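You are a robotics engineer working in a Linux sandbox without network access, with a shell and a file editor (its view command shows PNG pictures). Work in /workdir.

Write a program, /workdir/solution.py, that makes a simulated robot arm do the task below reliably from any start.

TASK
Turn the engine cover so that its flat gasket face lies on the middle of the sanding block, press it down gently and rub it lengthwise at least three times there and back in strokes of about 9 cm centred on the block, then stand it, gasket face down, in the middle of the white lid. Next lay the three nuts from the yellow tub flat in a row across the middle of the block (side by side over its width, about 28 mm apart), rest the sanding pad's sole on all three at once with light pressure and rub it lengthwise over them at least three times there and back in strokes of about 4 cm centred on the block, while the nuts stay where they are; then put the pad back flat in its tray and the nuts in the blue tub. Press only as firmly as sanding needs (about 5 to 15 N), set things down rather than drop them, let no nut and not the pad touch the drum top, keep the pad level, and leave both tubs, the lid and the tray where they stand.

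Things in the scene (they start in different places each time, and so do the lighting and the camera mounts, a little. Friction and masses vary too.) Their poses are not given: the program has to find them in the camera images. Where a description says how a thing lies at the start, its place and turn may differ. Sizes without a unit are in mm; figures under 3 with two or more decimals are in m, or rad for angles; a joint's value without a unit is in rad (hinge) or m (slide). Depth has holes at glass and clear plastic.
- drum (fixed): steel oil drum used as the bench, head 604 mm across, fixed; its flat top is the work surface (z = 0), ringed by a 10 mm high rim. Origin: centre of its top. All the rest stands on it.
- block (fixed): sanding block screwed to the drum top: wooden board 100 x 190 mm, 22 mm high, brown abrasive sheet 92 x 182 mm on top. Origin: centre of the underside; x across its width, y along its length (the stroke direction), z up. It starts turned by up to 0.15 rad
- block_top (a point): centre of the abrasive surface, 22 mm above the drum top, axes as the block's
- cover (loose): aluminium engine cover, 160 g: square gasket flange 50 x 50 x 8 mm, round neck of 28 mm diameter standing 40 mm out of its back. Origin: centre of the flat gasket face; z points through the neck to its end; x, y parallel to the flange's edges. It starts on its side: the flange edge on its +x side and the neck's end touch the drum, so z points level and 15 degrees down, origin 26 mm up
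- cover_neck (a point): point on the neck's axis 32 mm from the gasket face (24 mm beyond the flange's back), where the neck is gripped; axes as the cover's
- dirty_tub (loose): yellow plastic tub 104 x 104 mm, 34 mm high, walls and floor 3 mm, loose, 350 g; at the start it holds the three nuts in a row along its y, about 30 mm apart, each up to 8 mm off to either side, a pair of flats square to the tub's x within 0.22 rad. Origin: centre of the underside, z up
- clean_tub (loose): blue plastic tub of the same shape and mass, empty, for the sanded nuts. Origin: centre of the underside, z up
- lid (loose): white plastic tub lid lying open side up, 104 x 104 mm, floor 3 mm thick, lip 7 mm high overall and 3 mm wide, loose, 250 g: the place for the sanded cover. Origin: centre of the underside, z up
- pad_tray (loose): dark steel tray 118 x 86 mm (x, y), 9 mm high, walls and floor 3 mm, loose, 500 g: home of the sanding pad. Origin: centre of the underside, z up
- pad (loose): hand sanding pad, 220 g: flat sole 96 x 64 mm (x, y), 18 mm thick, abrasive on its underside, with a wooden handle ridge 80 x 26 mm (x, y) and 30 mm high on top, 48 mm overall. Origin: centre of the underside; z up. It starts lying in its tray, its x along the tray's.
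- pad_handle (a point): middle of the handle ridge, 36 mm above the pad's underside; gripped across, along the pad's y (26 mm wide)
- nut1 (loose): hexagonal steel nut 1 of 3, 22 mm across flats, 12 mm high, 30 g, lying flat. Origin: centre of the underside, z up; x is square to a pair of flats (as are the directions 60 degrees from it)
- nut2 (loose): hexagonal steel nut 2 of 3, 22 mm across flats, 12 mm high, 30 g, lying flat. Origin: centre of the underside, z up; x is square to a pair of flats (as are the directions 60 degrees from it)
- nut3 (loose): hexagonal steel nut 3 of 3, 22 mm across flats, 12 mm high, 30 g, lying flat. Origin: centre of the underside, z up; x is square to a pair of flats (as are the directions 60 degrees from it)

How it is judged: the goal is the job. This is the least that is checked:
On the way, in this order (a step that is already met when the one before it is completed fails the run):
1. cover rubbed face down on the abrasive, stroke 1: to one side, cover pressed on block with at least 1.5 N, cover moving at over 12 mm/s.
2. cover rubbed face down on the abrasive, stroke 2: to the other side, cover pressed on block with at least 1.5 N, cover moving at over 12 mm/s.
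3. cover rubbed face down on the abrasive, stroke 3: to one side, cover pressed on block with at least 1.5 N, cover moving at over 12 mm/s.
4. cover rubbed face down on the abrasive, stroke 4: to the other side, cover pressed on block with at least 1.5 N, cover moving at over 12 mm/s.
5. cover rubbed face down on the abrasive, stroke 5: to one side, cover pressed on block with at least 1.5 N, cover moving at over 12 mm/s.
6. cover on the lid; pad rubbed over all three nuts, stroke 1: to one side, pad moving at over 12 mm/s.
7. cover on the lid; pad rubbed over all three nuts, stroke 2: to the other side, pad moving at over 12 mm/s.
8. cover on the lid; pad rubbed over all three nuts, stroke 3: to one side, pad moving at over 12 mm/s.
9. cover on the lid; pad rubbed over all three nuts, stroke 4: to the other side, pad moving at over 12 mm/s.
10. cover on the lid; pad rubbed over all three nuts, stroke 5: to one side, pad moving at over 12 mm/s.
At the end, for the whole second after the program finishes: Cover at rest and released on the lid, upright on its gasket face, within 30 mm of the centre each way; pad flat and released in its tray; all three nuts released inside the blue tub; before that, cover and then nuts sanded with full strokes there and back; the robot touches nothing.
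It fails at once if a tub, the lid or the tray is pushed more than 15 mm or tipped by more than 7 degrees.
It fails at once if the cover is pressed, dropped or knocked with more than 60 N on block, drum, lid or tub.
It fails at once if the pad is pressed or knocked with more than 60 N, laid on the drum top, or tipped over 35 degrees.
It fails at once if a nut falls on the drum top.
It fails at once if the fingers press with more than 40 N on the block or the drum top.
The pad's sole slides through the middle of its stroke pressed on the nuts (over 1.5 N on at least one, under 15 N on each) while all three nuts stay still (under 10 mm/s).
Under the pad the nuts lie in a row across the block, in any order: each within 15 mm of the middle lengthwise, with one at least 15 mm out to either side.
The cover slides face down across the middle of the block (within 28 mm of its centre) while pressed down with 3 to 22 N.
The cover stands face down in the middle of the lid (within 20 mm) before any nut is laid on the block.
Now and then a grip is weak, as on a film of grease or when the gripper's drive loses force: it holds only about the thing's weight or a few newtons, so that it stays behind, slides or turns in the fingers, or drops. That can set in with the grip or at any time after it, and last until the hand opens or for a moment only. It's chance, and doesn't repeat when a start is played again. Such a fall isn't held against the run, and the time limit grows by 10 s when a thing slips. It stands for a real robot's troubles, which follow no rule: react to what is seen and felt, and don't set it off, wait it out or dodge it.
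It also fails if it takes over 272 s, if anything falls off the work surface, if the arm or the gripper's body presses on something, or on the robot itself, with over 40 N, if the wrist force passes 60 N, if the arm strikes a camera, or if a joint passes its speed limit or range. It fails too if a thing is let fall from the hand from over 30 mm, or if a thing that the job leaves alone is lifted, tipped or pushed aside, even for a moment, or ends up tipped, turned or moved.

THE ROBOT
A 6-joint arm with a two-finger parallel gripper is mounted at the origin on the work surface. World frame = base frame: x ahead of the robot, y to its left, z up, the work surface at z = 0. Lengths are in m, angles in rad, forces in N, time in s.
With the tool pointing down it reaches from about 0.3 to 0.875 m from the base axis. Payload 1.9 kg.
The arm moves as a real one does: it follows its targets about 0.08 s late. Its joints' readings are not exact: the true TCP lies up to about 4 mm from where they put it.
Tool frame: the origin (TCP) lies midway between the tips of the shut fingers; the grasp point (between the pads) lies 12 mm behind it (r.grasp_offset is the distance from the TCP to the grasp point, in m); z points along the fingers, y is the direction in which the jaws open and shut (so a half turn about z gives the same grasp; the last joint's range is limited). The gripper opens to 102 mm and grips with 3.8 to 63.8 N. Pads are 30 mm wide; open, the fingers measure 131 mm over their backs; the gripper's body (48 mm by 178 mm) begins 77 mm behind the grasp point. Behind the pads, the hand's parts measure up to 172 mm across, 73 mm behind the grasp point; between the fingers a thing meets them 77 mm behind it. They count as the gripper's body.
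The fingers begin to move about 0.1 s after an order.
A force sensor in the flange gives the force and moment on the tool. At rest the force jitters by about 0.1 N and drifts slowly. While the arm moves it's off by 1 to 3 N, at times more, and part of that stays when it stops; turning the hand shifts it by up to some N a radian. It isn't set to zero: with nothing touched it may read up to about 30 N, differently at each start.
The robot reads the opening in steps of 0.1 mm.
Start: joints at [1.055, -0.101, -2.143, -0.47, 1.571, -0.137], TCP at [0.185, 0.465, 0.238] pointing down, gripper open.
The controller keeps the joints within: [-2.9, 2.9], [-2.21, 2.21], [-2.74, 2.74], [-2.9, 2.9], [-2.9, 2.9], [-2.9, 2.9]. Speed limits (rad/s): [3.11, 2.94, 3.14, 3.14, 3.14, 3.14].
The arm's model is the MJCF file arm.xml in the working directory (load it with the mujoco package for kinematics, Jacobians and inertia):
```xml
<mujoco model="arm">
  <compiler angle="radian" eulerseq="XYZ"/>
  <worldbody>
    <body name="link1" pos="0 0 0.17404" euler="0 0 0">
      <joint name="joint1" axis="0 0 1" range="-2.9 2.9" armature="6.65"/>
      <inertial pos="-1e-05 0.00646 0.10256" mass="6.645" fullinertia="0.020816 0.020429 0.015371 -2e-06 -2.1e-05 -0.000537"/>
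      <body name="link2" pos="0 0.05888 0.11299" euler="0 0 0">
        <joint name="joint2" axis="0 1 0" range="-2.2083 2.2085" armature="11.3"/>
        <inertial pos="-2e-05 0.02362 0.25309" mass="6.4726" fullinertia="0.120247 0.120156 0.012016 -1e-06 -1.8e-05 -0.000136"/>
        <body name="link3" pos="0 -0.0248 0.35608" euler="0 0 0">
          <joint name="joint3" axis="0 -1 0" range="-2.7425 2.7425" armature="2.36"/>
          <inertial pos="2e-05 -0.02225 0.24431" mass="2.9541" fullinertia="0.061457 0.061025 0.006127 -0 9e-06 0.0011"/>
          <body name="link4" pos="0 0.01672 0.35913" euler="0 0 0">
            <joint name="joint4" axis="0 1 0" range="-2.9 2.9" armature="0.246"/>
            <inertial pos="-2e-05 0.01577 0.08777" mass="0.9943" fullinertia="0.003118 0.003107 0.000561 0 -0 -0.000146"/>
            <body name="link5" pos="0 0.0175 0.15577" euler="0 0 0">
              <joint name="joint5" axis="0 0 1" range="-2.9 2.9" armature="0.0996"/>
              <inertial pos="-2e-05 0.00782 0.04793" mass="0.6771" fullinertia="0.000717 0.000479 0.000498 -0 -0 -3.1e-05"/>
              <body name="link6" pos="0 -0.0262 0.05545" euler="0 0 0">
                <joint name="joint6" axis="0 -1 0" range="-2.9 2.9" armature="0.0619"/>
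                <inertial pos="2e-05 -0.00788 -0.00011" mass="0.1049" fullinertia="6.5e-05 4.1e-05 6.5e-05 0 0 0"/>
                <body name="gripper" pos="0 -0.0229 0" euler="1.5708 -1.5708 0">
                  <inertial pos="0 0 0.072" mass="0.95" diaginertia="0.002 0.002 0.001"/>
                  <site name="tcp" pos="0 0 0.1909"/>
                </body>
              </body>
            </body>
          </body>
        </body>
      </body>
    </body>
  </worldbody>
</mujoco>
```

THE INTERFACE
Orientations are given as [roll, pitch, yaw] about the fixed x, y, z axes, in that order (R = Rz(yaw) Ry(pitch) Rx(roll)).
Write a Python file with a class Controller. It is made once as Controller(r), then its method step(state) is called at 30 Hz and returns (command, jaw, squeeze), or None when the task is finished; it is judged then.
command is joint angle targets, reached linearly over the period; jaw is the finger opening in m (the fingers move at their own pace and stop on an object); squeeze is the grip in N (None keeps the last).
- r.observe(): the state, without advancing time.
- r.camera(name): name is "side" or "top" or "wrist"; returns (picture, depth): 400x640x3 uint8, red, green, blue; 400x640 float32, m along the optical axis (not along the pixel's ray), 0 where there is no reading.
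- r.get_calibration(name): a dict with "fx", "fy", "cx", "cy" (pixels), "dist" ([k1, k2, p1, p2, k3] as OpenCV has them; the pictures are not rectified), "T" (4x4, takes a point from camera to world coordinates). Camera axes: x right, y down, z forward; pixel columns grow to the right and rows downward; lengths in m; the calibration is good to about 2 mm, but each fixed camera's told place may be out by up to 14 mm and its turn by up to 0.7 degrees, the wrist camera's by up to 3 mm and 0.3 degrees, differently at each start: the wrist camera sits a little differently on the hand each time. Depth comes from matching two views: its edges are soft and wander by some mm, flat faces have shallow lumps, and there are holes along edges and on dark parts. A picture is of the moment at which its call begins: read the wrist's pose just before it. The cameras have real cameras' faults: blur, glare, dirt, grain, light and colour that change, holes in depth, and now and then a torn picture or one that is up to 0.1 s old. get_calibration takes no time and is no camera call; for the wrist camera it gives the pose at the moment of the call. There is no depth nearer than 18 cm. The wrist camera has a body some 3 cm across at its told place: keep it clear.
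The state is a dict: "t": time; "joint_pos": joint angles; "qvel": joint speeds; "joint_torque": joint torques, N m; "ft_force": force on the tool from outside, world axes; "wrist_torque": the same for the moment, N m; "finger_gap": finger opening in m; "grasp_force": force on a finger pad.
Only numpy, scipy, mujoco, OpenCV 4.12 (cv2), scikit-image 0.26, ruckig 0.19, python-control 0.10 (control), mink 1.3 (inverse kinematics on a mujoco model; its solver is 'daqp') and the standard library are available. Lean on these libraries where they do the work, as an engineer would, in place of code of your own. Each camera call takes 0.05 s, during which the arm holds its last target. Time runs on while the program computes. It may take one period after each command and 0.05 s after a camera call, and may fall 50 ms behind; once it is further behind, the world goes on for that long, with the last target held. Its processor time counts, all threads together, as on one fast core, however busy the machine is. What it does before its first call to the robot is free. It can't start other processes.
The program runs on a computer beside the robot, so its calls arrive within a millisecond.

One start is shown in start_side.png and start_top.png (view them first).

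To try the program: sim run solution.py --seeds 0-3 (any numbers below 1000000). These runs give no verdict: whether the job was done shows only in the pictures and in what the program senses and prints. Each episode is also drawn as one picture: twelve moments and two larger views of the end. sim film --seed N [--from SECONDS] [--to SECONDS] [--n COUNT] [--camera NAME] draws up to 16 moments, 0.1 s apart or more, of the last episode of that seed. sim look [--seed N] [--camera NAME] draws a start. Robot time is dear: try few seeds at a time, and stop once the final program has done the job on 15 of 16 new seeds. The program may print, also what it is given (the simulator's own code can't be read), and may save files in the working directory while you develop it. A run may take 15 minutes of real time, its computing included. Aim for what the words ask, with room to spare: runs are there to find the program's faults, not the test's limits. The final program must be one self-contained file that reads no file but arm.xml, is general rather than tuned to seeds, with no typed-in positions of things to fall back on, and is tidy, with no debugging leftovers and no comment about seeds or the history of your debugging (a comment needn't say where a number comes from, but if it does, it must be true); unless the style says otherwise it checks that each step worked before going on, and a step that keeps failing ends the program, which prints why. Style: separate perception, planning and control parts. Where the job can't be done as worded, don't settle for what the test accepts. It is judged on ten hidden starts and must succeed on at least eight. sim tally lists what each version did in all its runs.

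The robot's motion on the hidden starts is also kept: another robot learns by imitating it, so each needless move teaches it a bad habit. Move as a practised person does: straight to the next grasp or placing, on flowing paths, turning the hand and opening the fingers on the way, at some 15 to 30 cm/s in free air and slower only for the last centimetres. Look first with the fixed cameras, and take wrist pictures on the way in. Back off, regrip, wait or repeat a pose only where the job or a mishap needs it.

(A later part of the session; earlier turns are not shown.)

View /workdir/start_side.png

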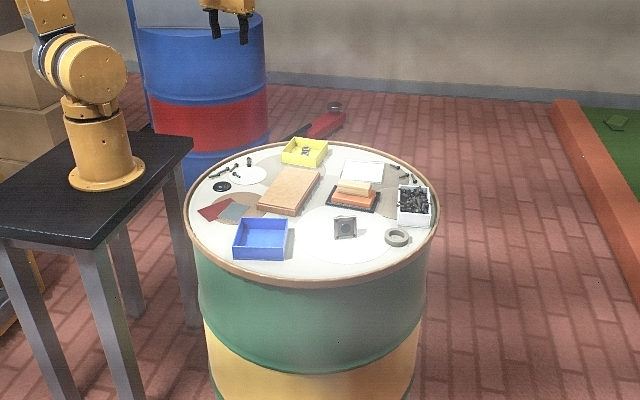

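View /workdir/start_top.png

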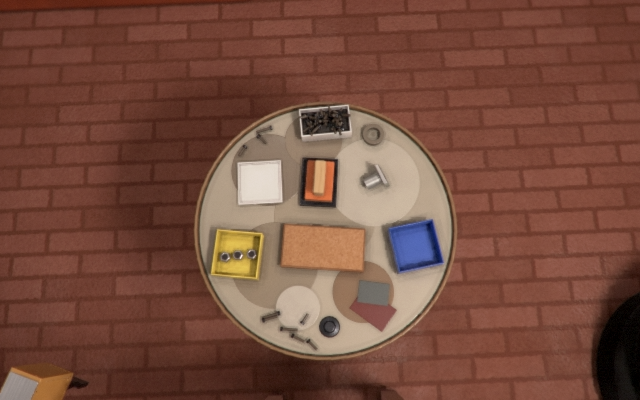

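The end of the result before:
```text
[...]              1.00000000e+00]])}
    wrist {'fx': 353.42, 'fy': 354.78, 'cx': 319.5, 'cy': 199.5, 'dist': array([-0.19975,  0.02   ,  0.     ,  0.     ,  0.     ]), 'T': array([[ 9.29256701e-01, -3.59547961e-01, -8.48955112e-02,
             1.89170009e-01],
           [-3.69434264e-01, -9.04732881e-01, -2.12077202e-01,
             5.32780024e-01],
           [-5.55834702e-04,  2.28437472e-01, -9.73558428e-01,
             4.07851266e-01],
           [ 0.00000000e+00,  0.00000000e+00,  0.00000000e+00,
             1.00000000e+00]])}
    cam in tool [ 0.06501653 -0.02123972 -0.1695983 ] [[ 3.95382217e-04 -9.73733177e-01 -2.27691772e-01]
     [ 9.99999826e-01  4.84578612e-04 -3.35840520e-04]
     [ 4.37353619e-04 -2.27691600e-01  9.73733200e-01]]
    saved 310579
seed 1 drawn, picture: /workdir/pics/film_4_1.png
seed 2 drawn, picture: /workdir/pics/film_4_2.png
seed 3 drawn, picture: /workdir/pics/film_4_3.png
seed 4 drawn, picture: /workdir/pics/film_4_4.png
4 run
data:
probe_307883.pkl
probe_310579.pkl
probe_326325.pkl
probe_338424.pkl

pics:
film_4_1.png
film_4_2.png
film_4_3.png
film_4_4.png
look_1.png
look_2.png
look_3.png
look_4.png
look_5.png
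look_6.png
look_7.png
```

```bash
cd /workdir; cat > v1.py <<'E'
import pickle,cv2,numpy as np,glob
def hmap(s):
    c=s['c'];K=np.array([[c['fx'],0,c['cx']],[0,c['fy'],c['cy']],[0,0,1]])
    uv=np.mgrid[0:400,0:640][::-1].transpose(1,2,0).reshape(-1,1,2).astype(np.float32)
    n=cv2.undistortPointsIter(uv,K,c['dist'],None,None,(3,20,1e-6)).reshape(400,640,2)
    P=np.dstack([n,np.ones((400,640))])*s['de'][...,None]
    return P@c['T'][:3,:3].T+c['T'][:3,3]
def col(s,lo=-.01,hi=.06):
    z=hmap(s)[...,2]; v=cv2.applyColorMap(np.uint8(np.clip((z-lo)/(hi-lo),0,1)*255),cv2.COLORMAP_TURBO); v[s['de']==0]=0; return v
if __name__=='__main__':
  sh,log=pickle.load(open('data/probe_307883.pkl','rb'))
  rows=[np.hstack([s['im'][...,::-1],col(s)]) for s in sh[6:10]]
  cv2.imwrite('m.png',np.vstack(rows))
  rows=[]
  for f in sorted(glob.glob('data/probe*')):
    sh,log=pickle.load(open(f,'rb'))
    rows.append(np.hstack([cv2.resize(a,None,fx=1.6,fy=1.6,interpolation=0) for a in [sh[0]['im'][85:365,180:470,::-1],col(sh[0])[85:365,180:470],col(sh[1])[85:365,180:470],col(sh[3])[80:360,170:460]]]))
  cv2.imwrite('m2.png',np.vstack(rows))
E
python v1.py
```

View /workdir/m.png

View /workdir/m2.png

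View /workdir/pics/film_4_1.png

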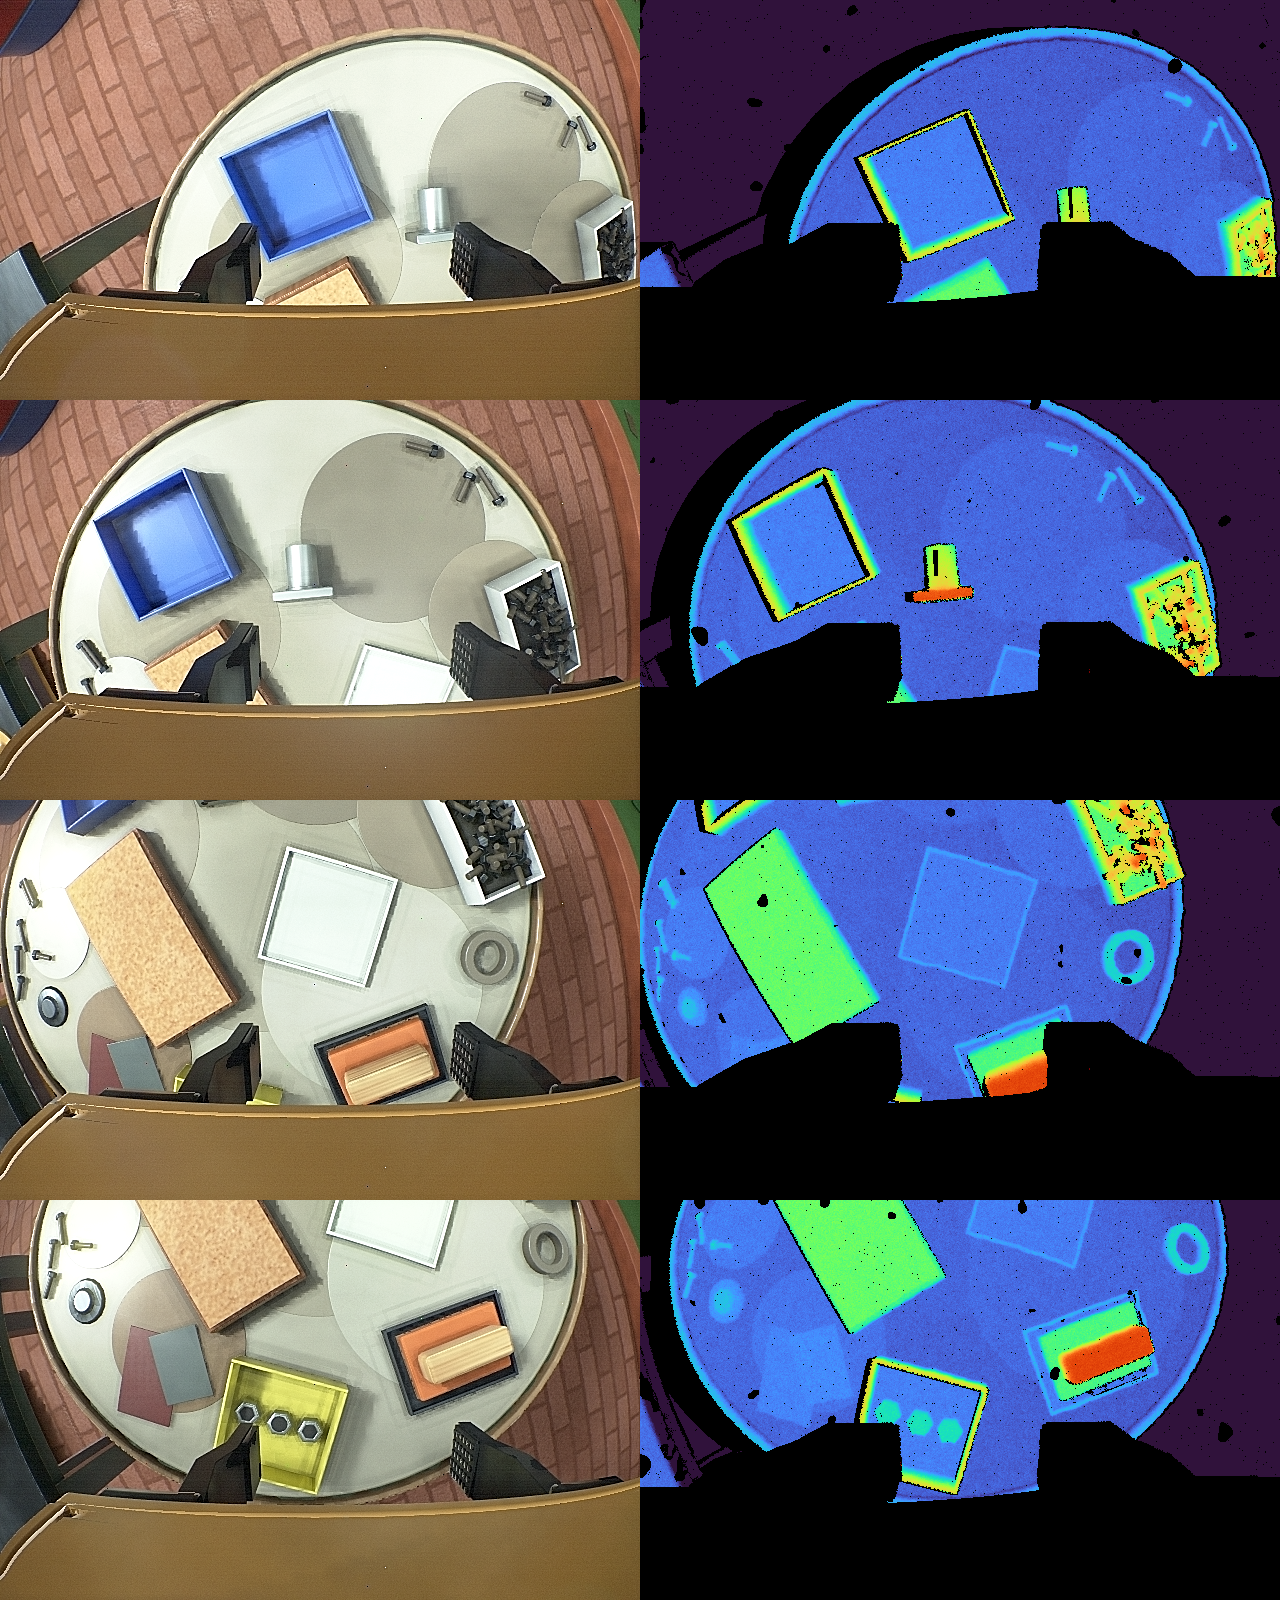

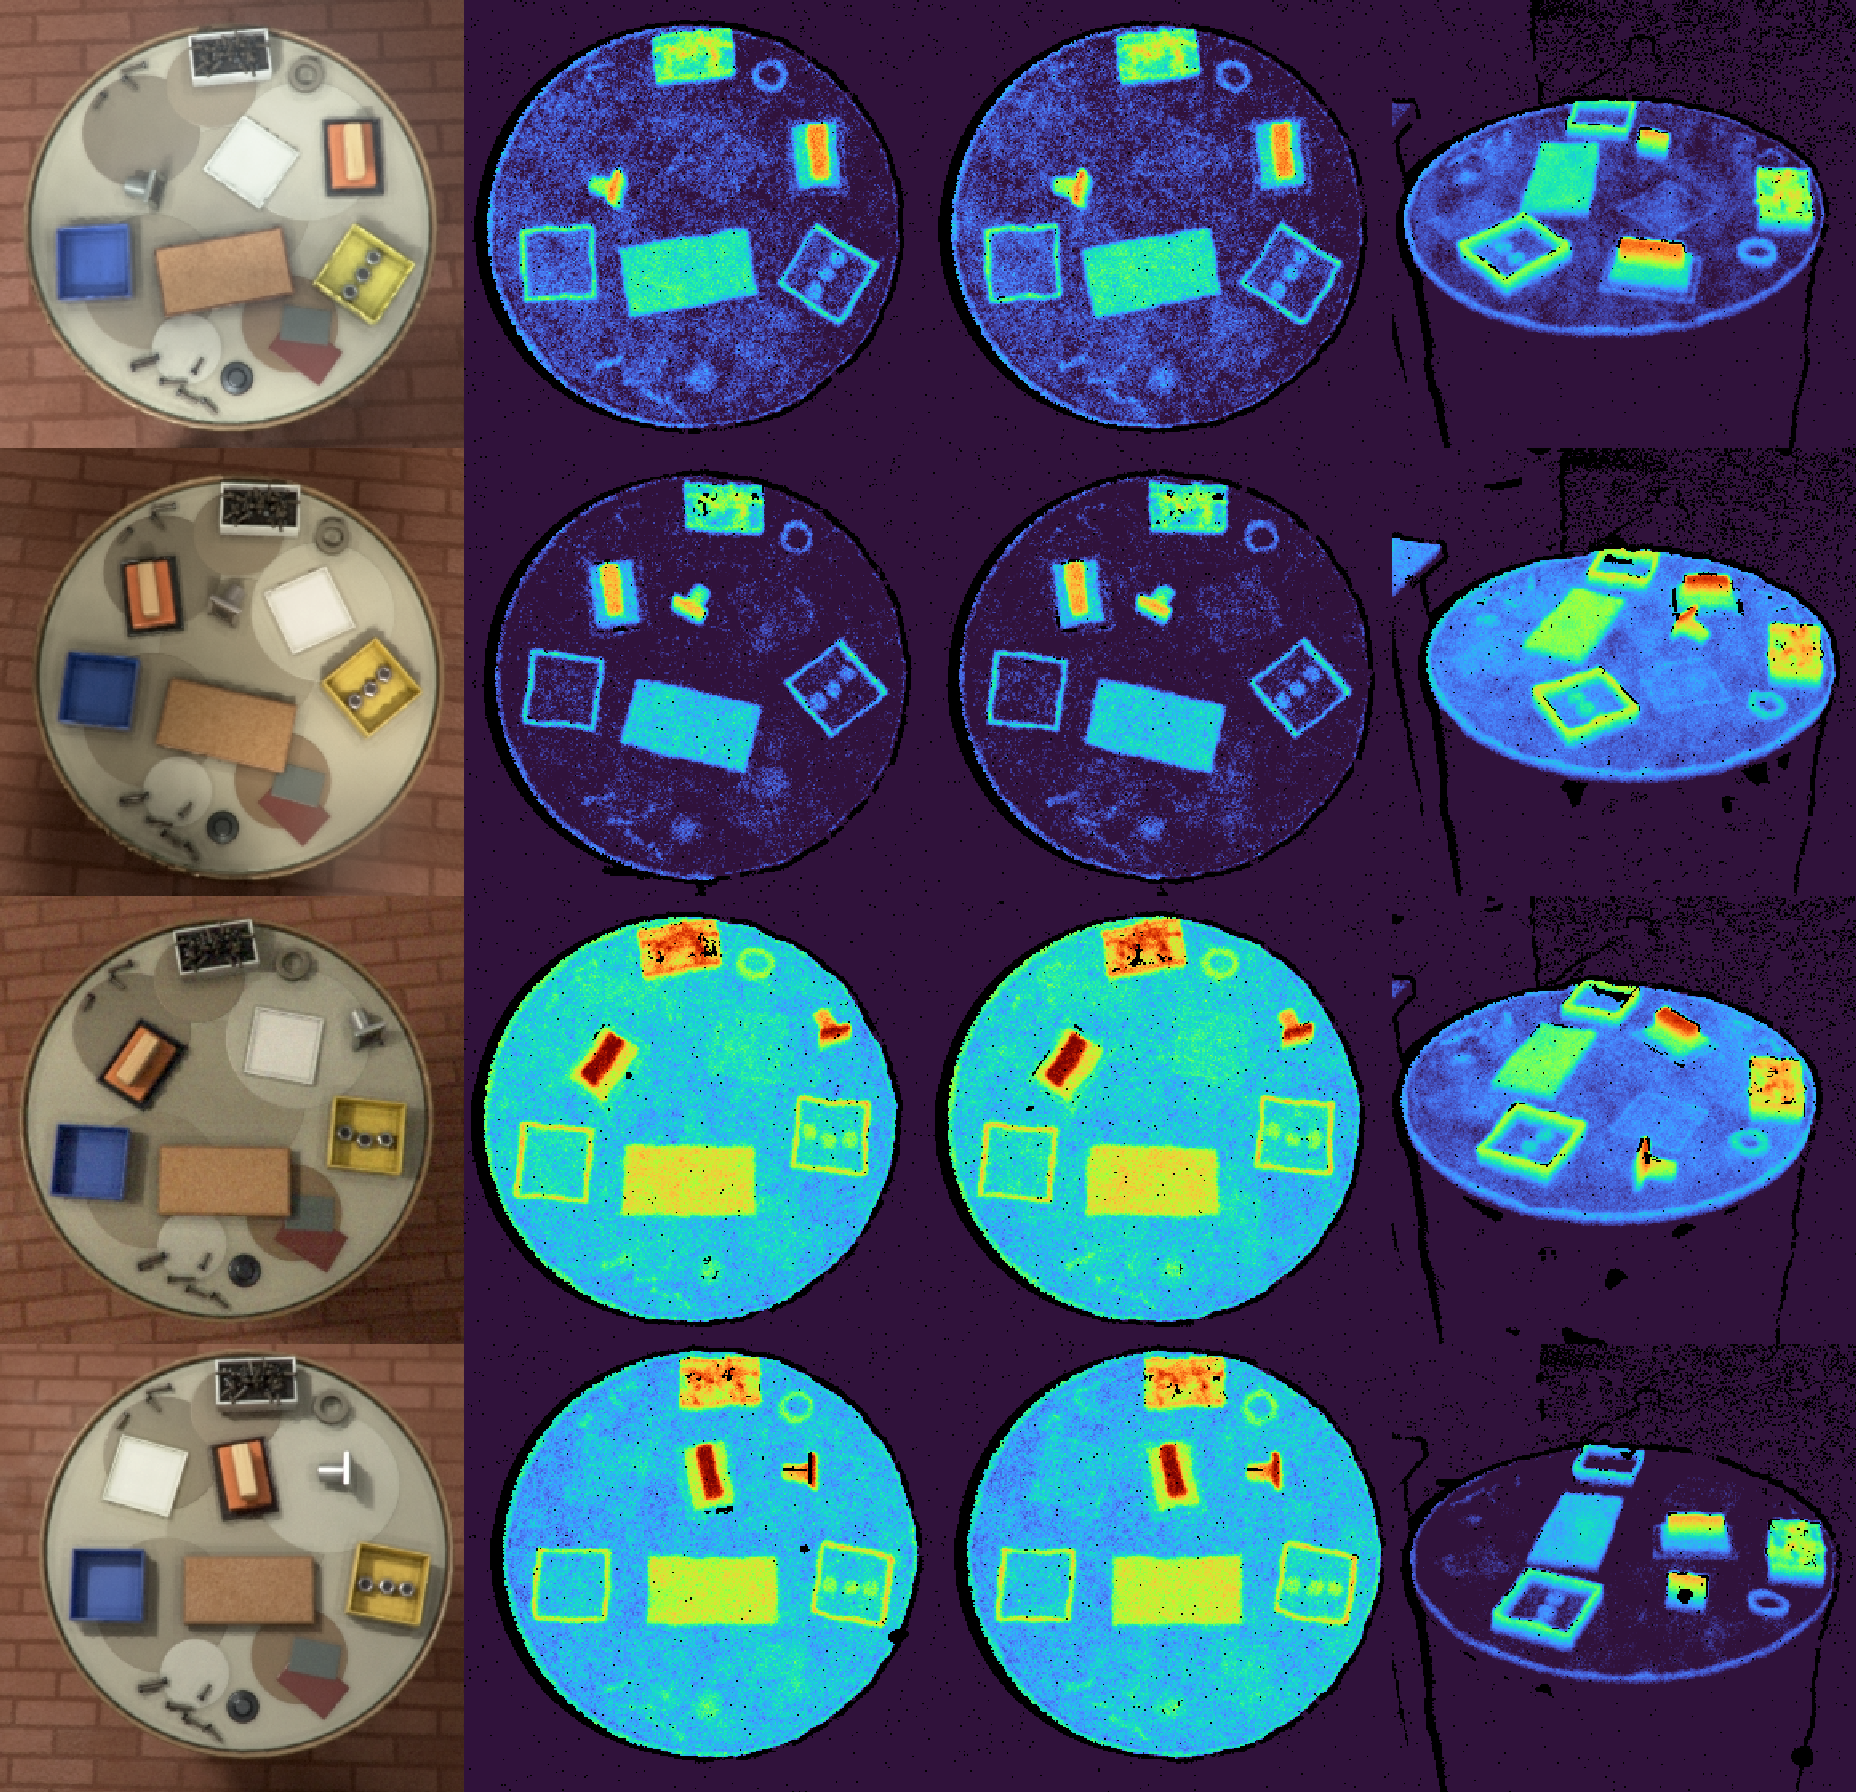

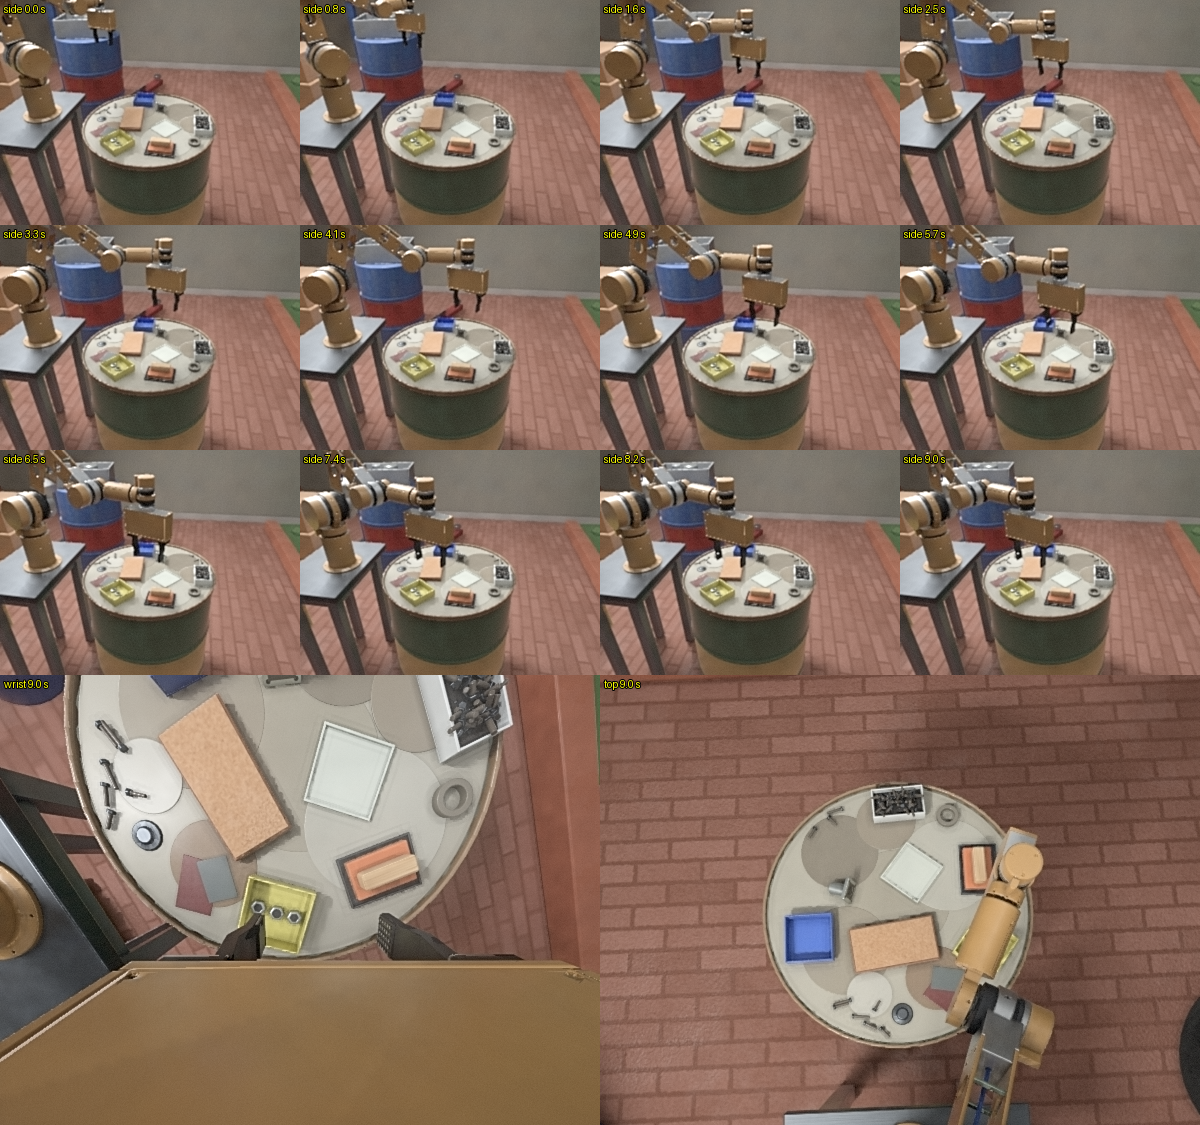

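```bash
cd /workdir; cat > v2.py <<'E'
import pickle,cv2,numpy as np,glob
from v1 import *
np.set_printoptions(precision=3,suppress=True,linewidth=160)
rows=[];r2=[]
for f in sorted(glob.glob('data/probe*')):
    sh,log=pickle.load(open(f,'rb'))
    rows.append(cv2.resize(sh[7]['im'][200:320,150:560,::-1],None,fx=4,fy=4,interpolation=cv2.INTER_CUBIC))
    for s in sh[:1]+sh[3:4]+sh[6:10]:
        P=hmap(s)[s['de']>0]; P=P[(np.hypot(P[:,0]-.55,P[:,1])<.28)&(abs(P[:,2])<.04)]
        z0=np.median(P[:,2]); A=np.c_[P[:,0]-.55,P[:,1],np.ones(len(P))]; w=np.array([0,0,z0])
        for th in [.008,.006,.004,.003] if s['n']!='wrist' else [.005,.003,.002,.001]:
            k=abs(P[:,2]-A@w)<th; w=np.linalg.lstsq(A[k],P[k,2],rcond=None)[0]
        print(f,s['n'],w*1e3,(P[k,2]-A[k]@w).std()*1e3)
cv2.imwrite('m.png',np.vstack(rows))
F=np.array([np.r_[s['t'],s['ft_force'],s['wrist_torque']] for s in log]); F[:,1:]-=F[0,1:]
print(F[:110:2])
E
python v2.py; python -c "import matplotlib"
```

View /workdir/m.png

```text
data/probe_307883.pkl top [-4.693 10.714 -7.155] 1.6343912671622398
data/probe_307883.pkl side [-6.925  0.314 -5.828] 1.5606680982719452
data/probe_307883.pkl wrist [-4.42  -6.184 -0.361] 0.5365016705303192
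data/probe_307883.pkl wrist [-1.551 -2.464 -1.185] 0.5362612255737128
data/probe_307883.pkl wrist [-2.083  1.575 -1.225] 0.546713049307646
data/probe_307883.pkl wrist [-4.295  4.113 -0.76 ] 0.5502679612215313
data/probe_310579.pkl top [ -5.023   1.496 -11.474] 1.6364360966977702
data/probe_310579.pkl side [-7.445  8.311  1.617] 1.5390824126338947
data/probe_310579.pkl wrist [-4.925 -5.556 -3.003] 0.5453861566549467
data/probe_310579.pkl wrist [-1.694 -1.397 -3.997] 0.5329248558099046
data/probe_310579.pkl wrist [-2.899 -1.436 -3.917] 0.5481270316160743
data/probe_310579.pkl wrist [-2.313  3.15  -3.438] 0.5512321040969391
data/probe_326325.pkl top [ 5.74   2.885 10.054] 1.6337860500702288
data/probe_326325.pkl side [ 9.89   8.095 -0.138] 1.5533757220130515
data/probe_326325.pkl wrist [-0.627 -5.603 -1.637] 0.537468737084064
data/probe_326325.pkl wrist [ 2.055 -0.54  -3.052] 0.5352156555443849
data/probe_326325.pkl wrist [ 1.575  0.249 -2.898] 0.5415669967146161
data/probe_326325.pkl wrist [-0.463  0.731 -2.201] 0.5582931263174125
data/probe_338424.pkl top [-2.976 -6.795  7.778] 1.6308259655231232
data/probe_338424.pkl side [  2.81   -7.623 -12.084] 1.5103595361484605
data/probe_338424.pkl wrist [-4.828 -3.996  0.053] 0.5593623397159924
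data/probe_338424.pkl wrist [-2.376 -0.237 -0.622] 0.5434962970085216
data/probe_338424.pkl wrist [-4.271  1.267 -0.676] 0.5360323939125501
data/probe_338424.pkl wrist [-6.887 -0.376 -0.661] 0.5499928911453705
[[ 0.     0.     0.     0.     0.     0.     0.   ]
 [ 0.367 -0.054  0.191  0.024  0.008  0.006 -0.004]
 [ 0.433 -0.773  0.265 -0.125  0.015  0.021 -0.006]
 [ 0.5   -1.532 -0.984 -0.022  0.029  0.076 -0.032]
 [ 0.567 -1.72   0.696  0.58   0.032  0.09  -0.005]
 [ 0.633 -1.659  0.367  1.339  0.027  0.101 -0.008]
 [ 0.7   -1.104  1.044  0.309  0.036  0.103 -0.014]
 [ 0.767 -2.213  0.491 -1.468  0.064  0.112 -0.002]
 [ 0.833 -1.378  3.662 -2.149  0.075  0.083 -0.011]
 [ 0.9   -0.471  3.075 -1.379  0.069  0.074  0.003]
 [ 0.967 -1.677  2.027 -1.306  0.09   0.027 -0.007]
 [ 1.033 -1.227  2.369 -2.438  0.059  0.006  0.005]
 [ 1.1    1.007  1.314 -1.348  0.061 -0.02   0.002]
 [ 1.167  0.56   2.208 -0.945  0.026 -0.037 -0.016]
 [ 1.233 -0.526  1.472  0.63   0.026 -0.06   0.004]
 [ 1.3    0.368 -0.888 -0.544 -0.017 -0.074 -0.002]
 [ 1.367 -0.388 -1.302  2.547 -0.034 -0.069  0.004]
 [ 1.433  1.692  0.008  0.973 -0.05  -0.078 -0.008]
 [ 1.5   -0.7   -0.851 -2.14  -0.072 -0.062  0.002]
 [ 1.567  0.007 -2.187  0.007 -0.078 -0.063 -0.001]
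 [ 1.633 -0.361 -1.626 -0.3   -0.089 -0.046  0.008]
 [ 1.7    0.437 -0.809  0.537 -0.078 -0.042  0.002]
 [ 1.767  0.179 -1.074  0.229 -0.053 -0.028 -0.001]
 [ 1.833 -0.311 -0.6   -0.154  0.001  0.016  0.006]
 [ 1.9   -0.327 -0.687 -0.635 -0.005  0.01  -0.001]
 [ 1.967  0.064 -0.629 -0.721  0.009  0.014 -0.012]
 [ 2.033 -0.121 -0.569 -0.828 -0.003  0.012 -0.019]
 [ 2.15  -0.1   -0.352 -0.751  0.001  0.019 -0.015]
 [ 2.217 -0.11  -0.711 -0.858 -0.008  0.001 -0.012]
 [ 2.283 -0.189 -0.246 -0.948 -0.004  0.017 -0.008]
 [ 2.35  -0.179  0.082 -0.669  0.011  0.039 -0.013]
 [ 2.417 -0.689 -0.753  0.382  0.021  0.046  0.004]
 [ 2.483 -0.872 -0.571 -0.884  0.023  0.028  0.001]
 [ 2.55  -1.44  -0.095  0.055  0.022  0.037  0.003]
 [ 2.617 -0.919  0.547 -1.313  0.016  0.041  0.008]
 [ 2.683 -0.655  0.109 -1.76   0.015  0.039 -0.003]
 [ 2.75  -0.17   0.172 -0.572  0.017  0.018 -0.008]
 [ 2.817 -0.4    0.207 -0.419  0.009  0.017 -0.003]
 [ 2.883 -0.865 -0.594 -0.785  0.01   0.007  0.005]
 [ 2.95  -1.033 -0.079 -1.287  0.002  0.006  0.005]
 [ 3.017 -0.539 -0.638 -0.982  0.001 -0.006 -0.014]
 [ 3.083 -2.129 -0.005 -1.364 -0.002 -0.004 -0.003]
 [ 3.15  -0.841  0.371 -0.472  0.004 -0.022 -0.004]
 [ 3.217 -0.176 -1.468  0.108 -0.015 -0.021 -0.012]
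 [ 3.283  0.578 -0.222 -0.638  0.006 -0.009 -0.   ]
 [ 3.35  -0.401 -0.446 -1.007 -0.016 -0.018 -0.012]
 [ 3.417 -0.473  0.008 -0.39  -0.016 -0.002 -0.008]
 [ 3.483  0.221  0.038 -0.381  0.002 -0.016 -0.007]
 [ 3.55  -0.498  0.287  0.081 -0.004 -0.004 -0.002]
 [ 3.617 -0.314  0.162 -0.895 -0.01   0.004  0.007]
 [ 3.683 -0.194 -0.193 -0.442 -0.008  0.015 -0.004]
 [ 3.75  -0.776  0.528 -0.853  0.007  0.013  0.003]
 [ 3.817 -0.506 -0.102 -0.414  0.009  0.013 -0.013]
 [ 3.883 -0.46   0.095 -0.742  0.008  0.003 -0.005]
 [ 4.    -0.684  0.24  -0.567  0.012  0.015 -0.003]]
```

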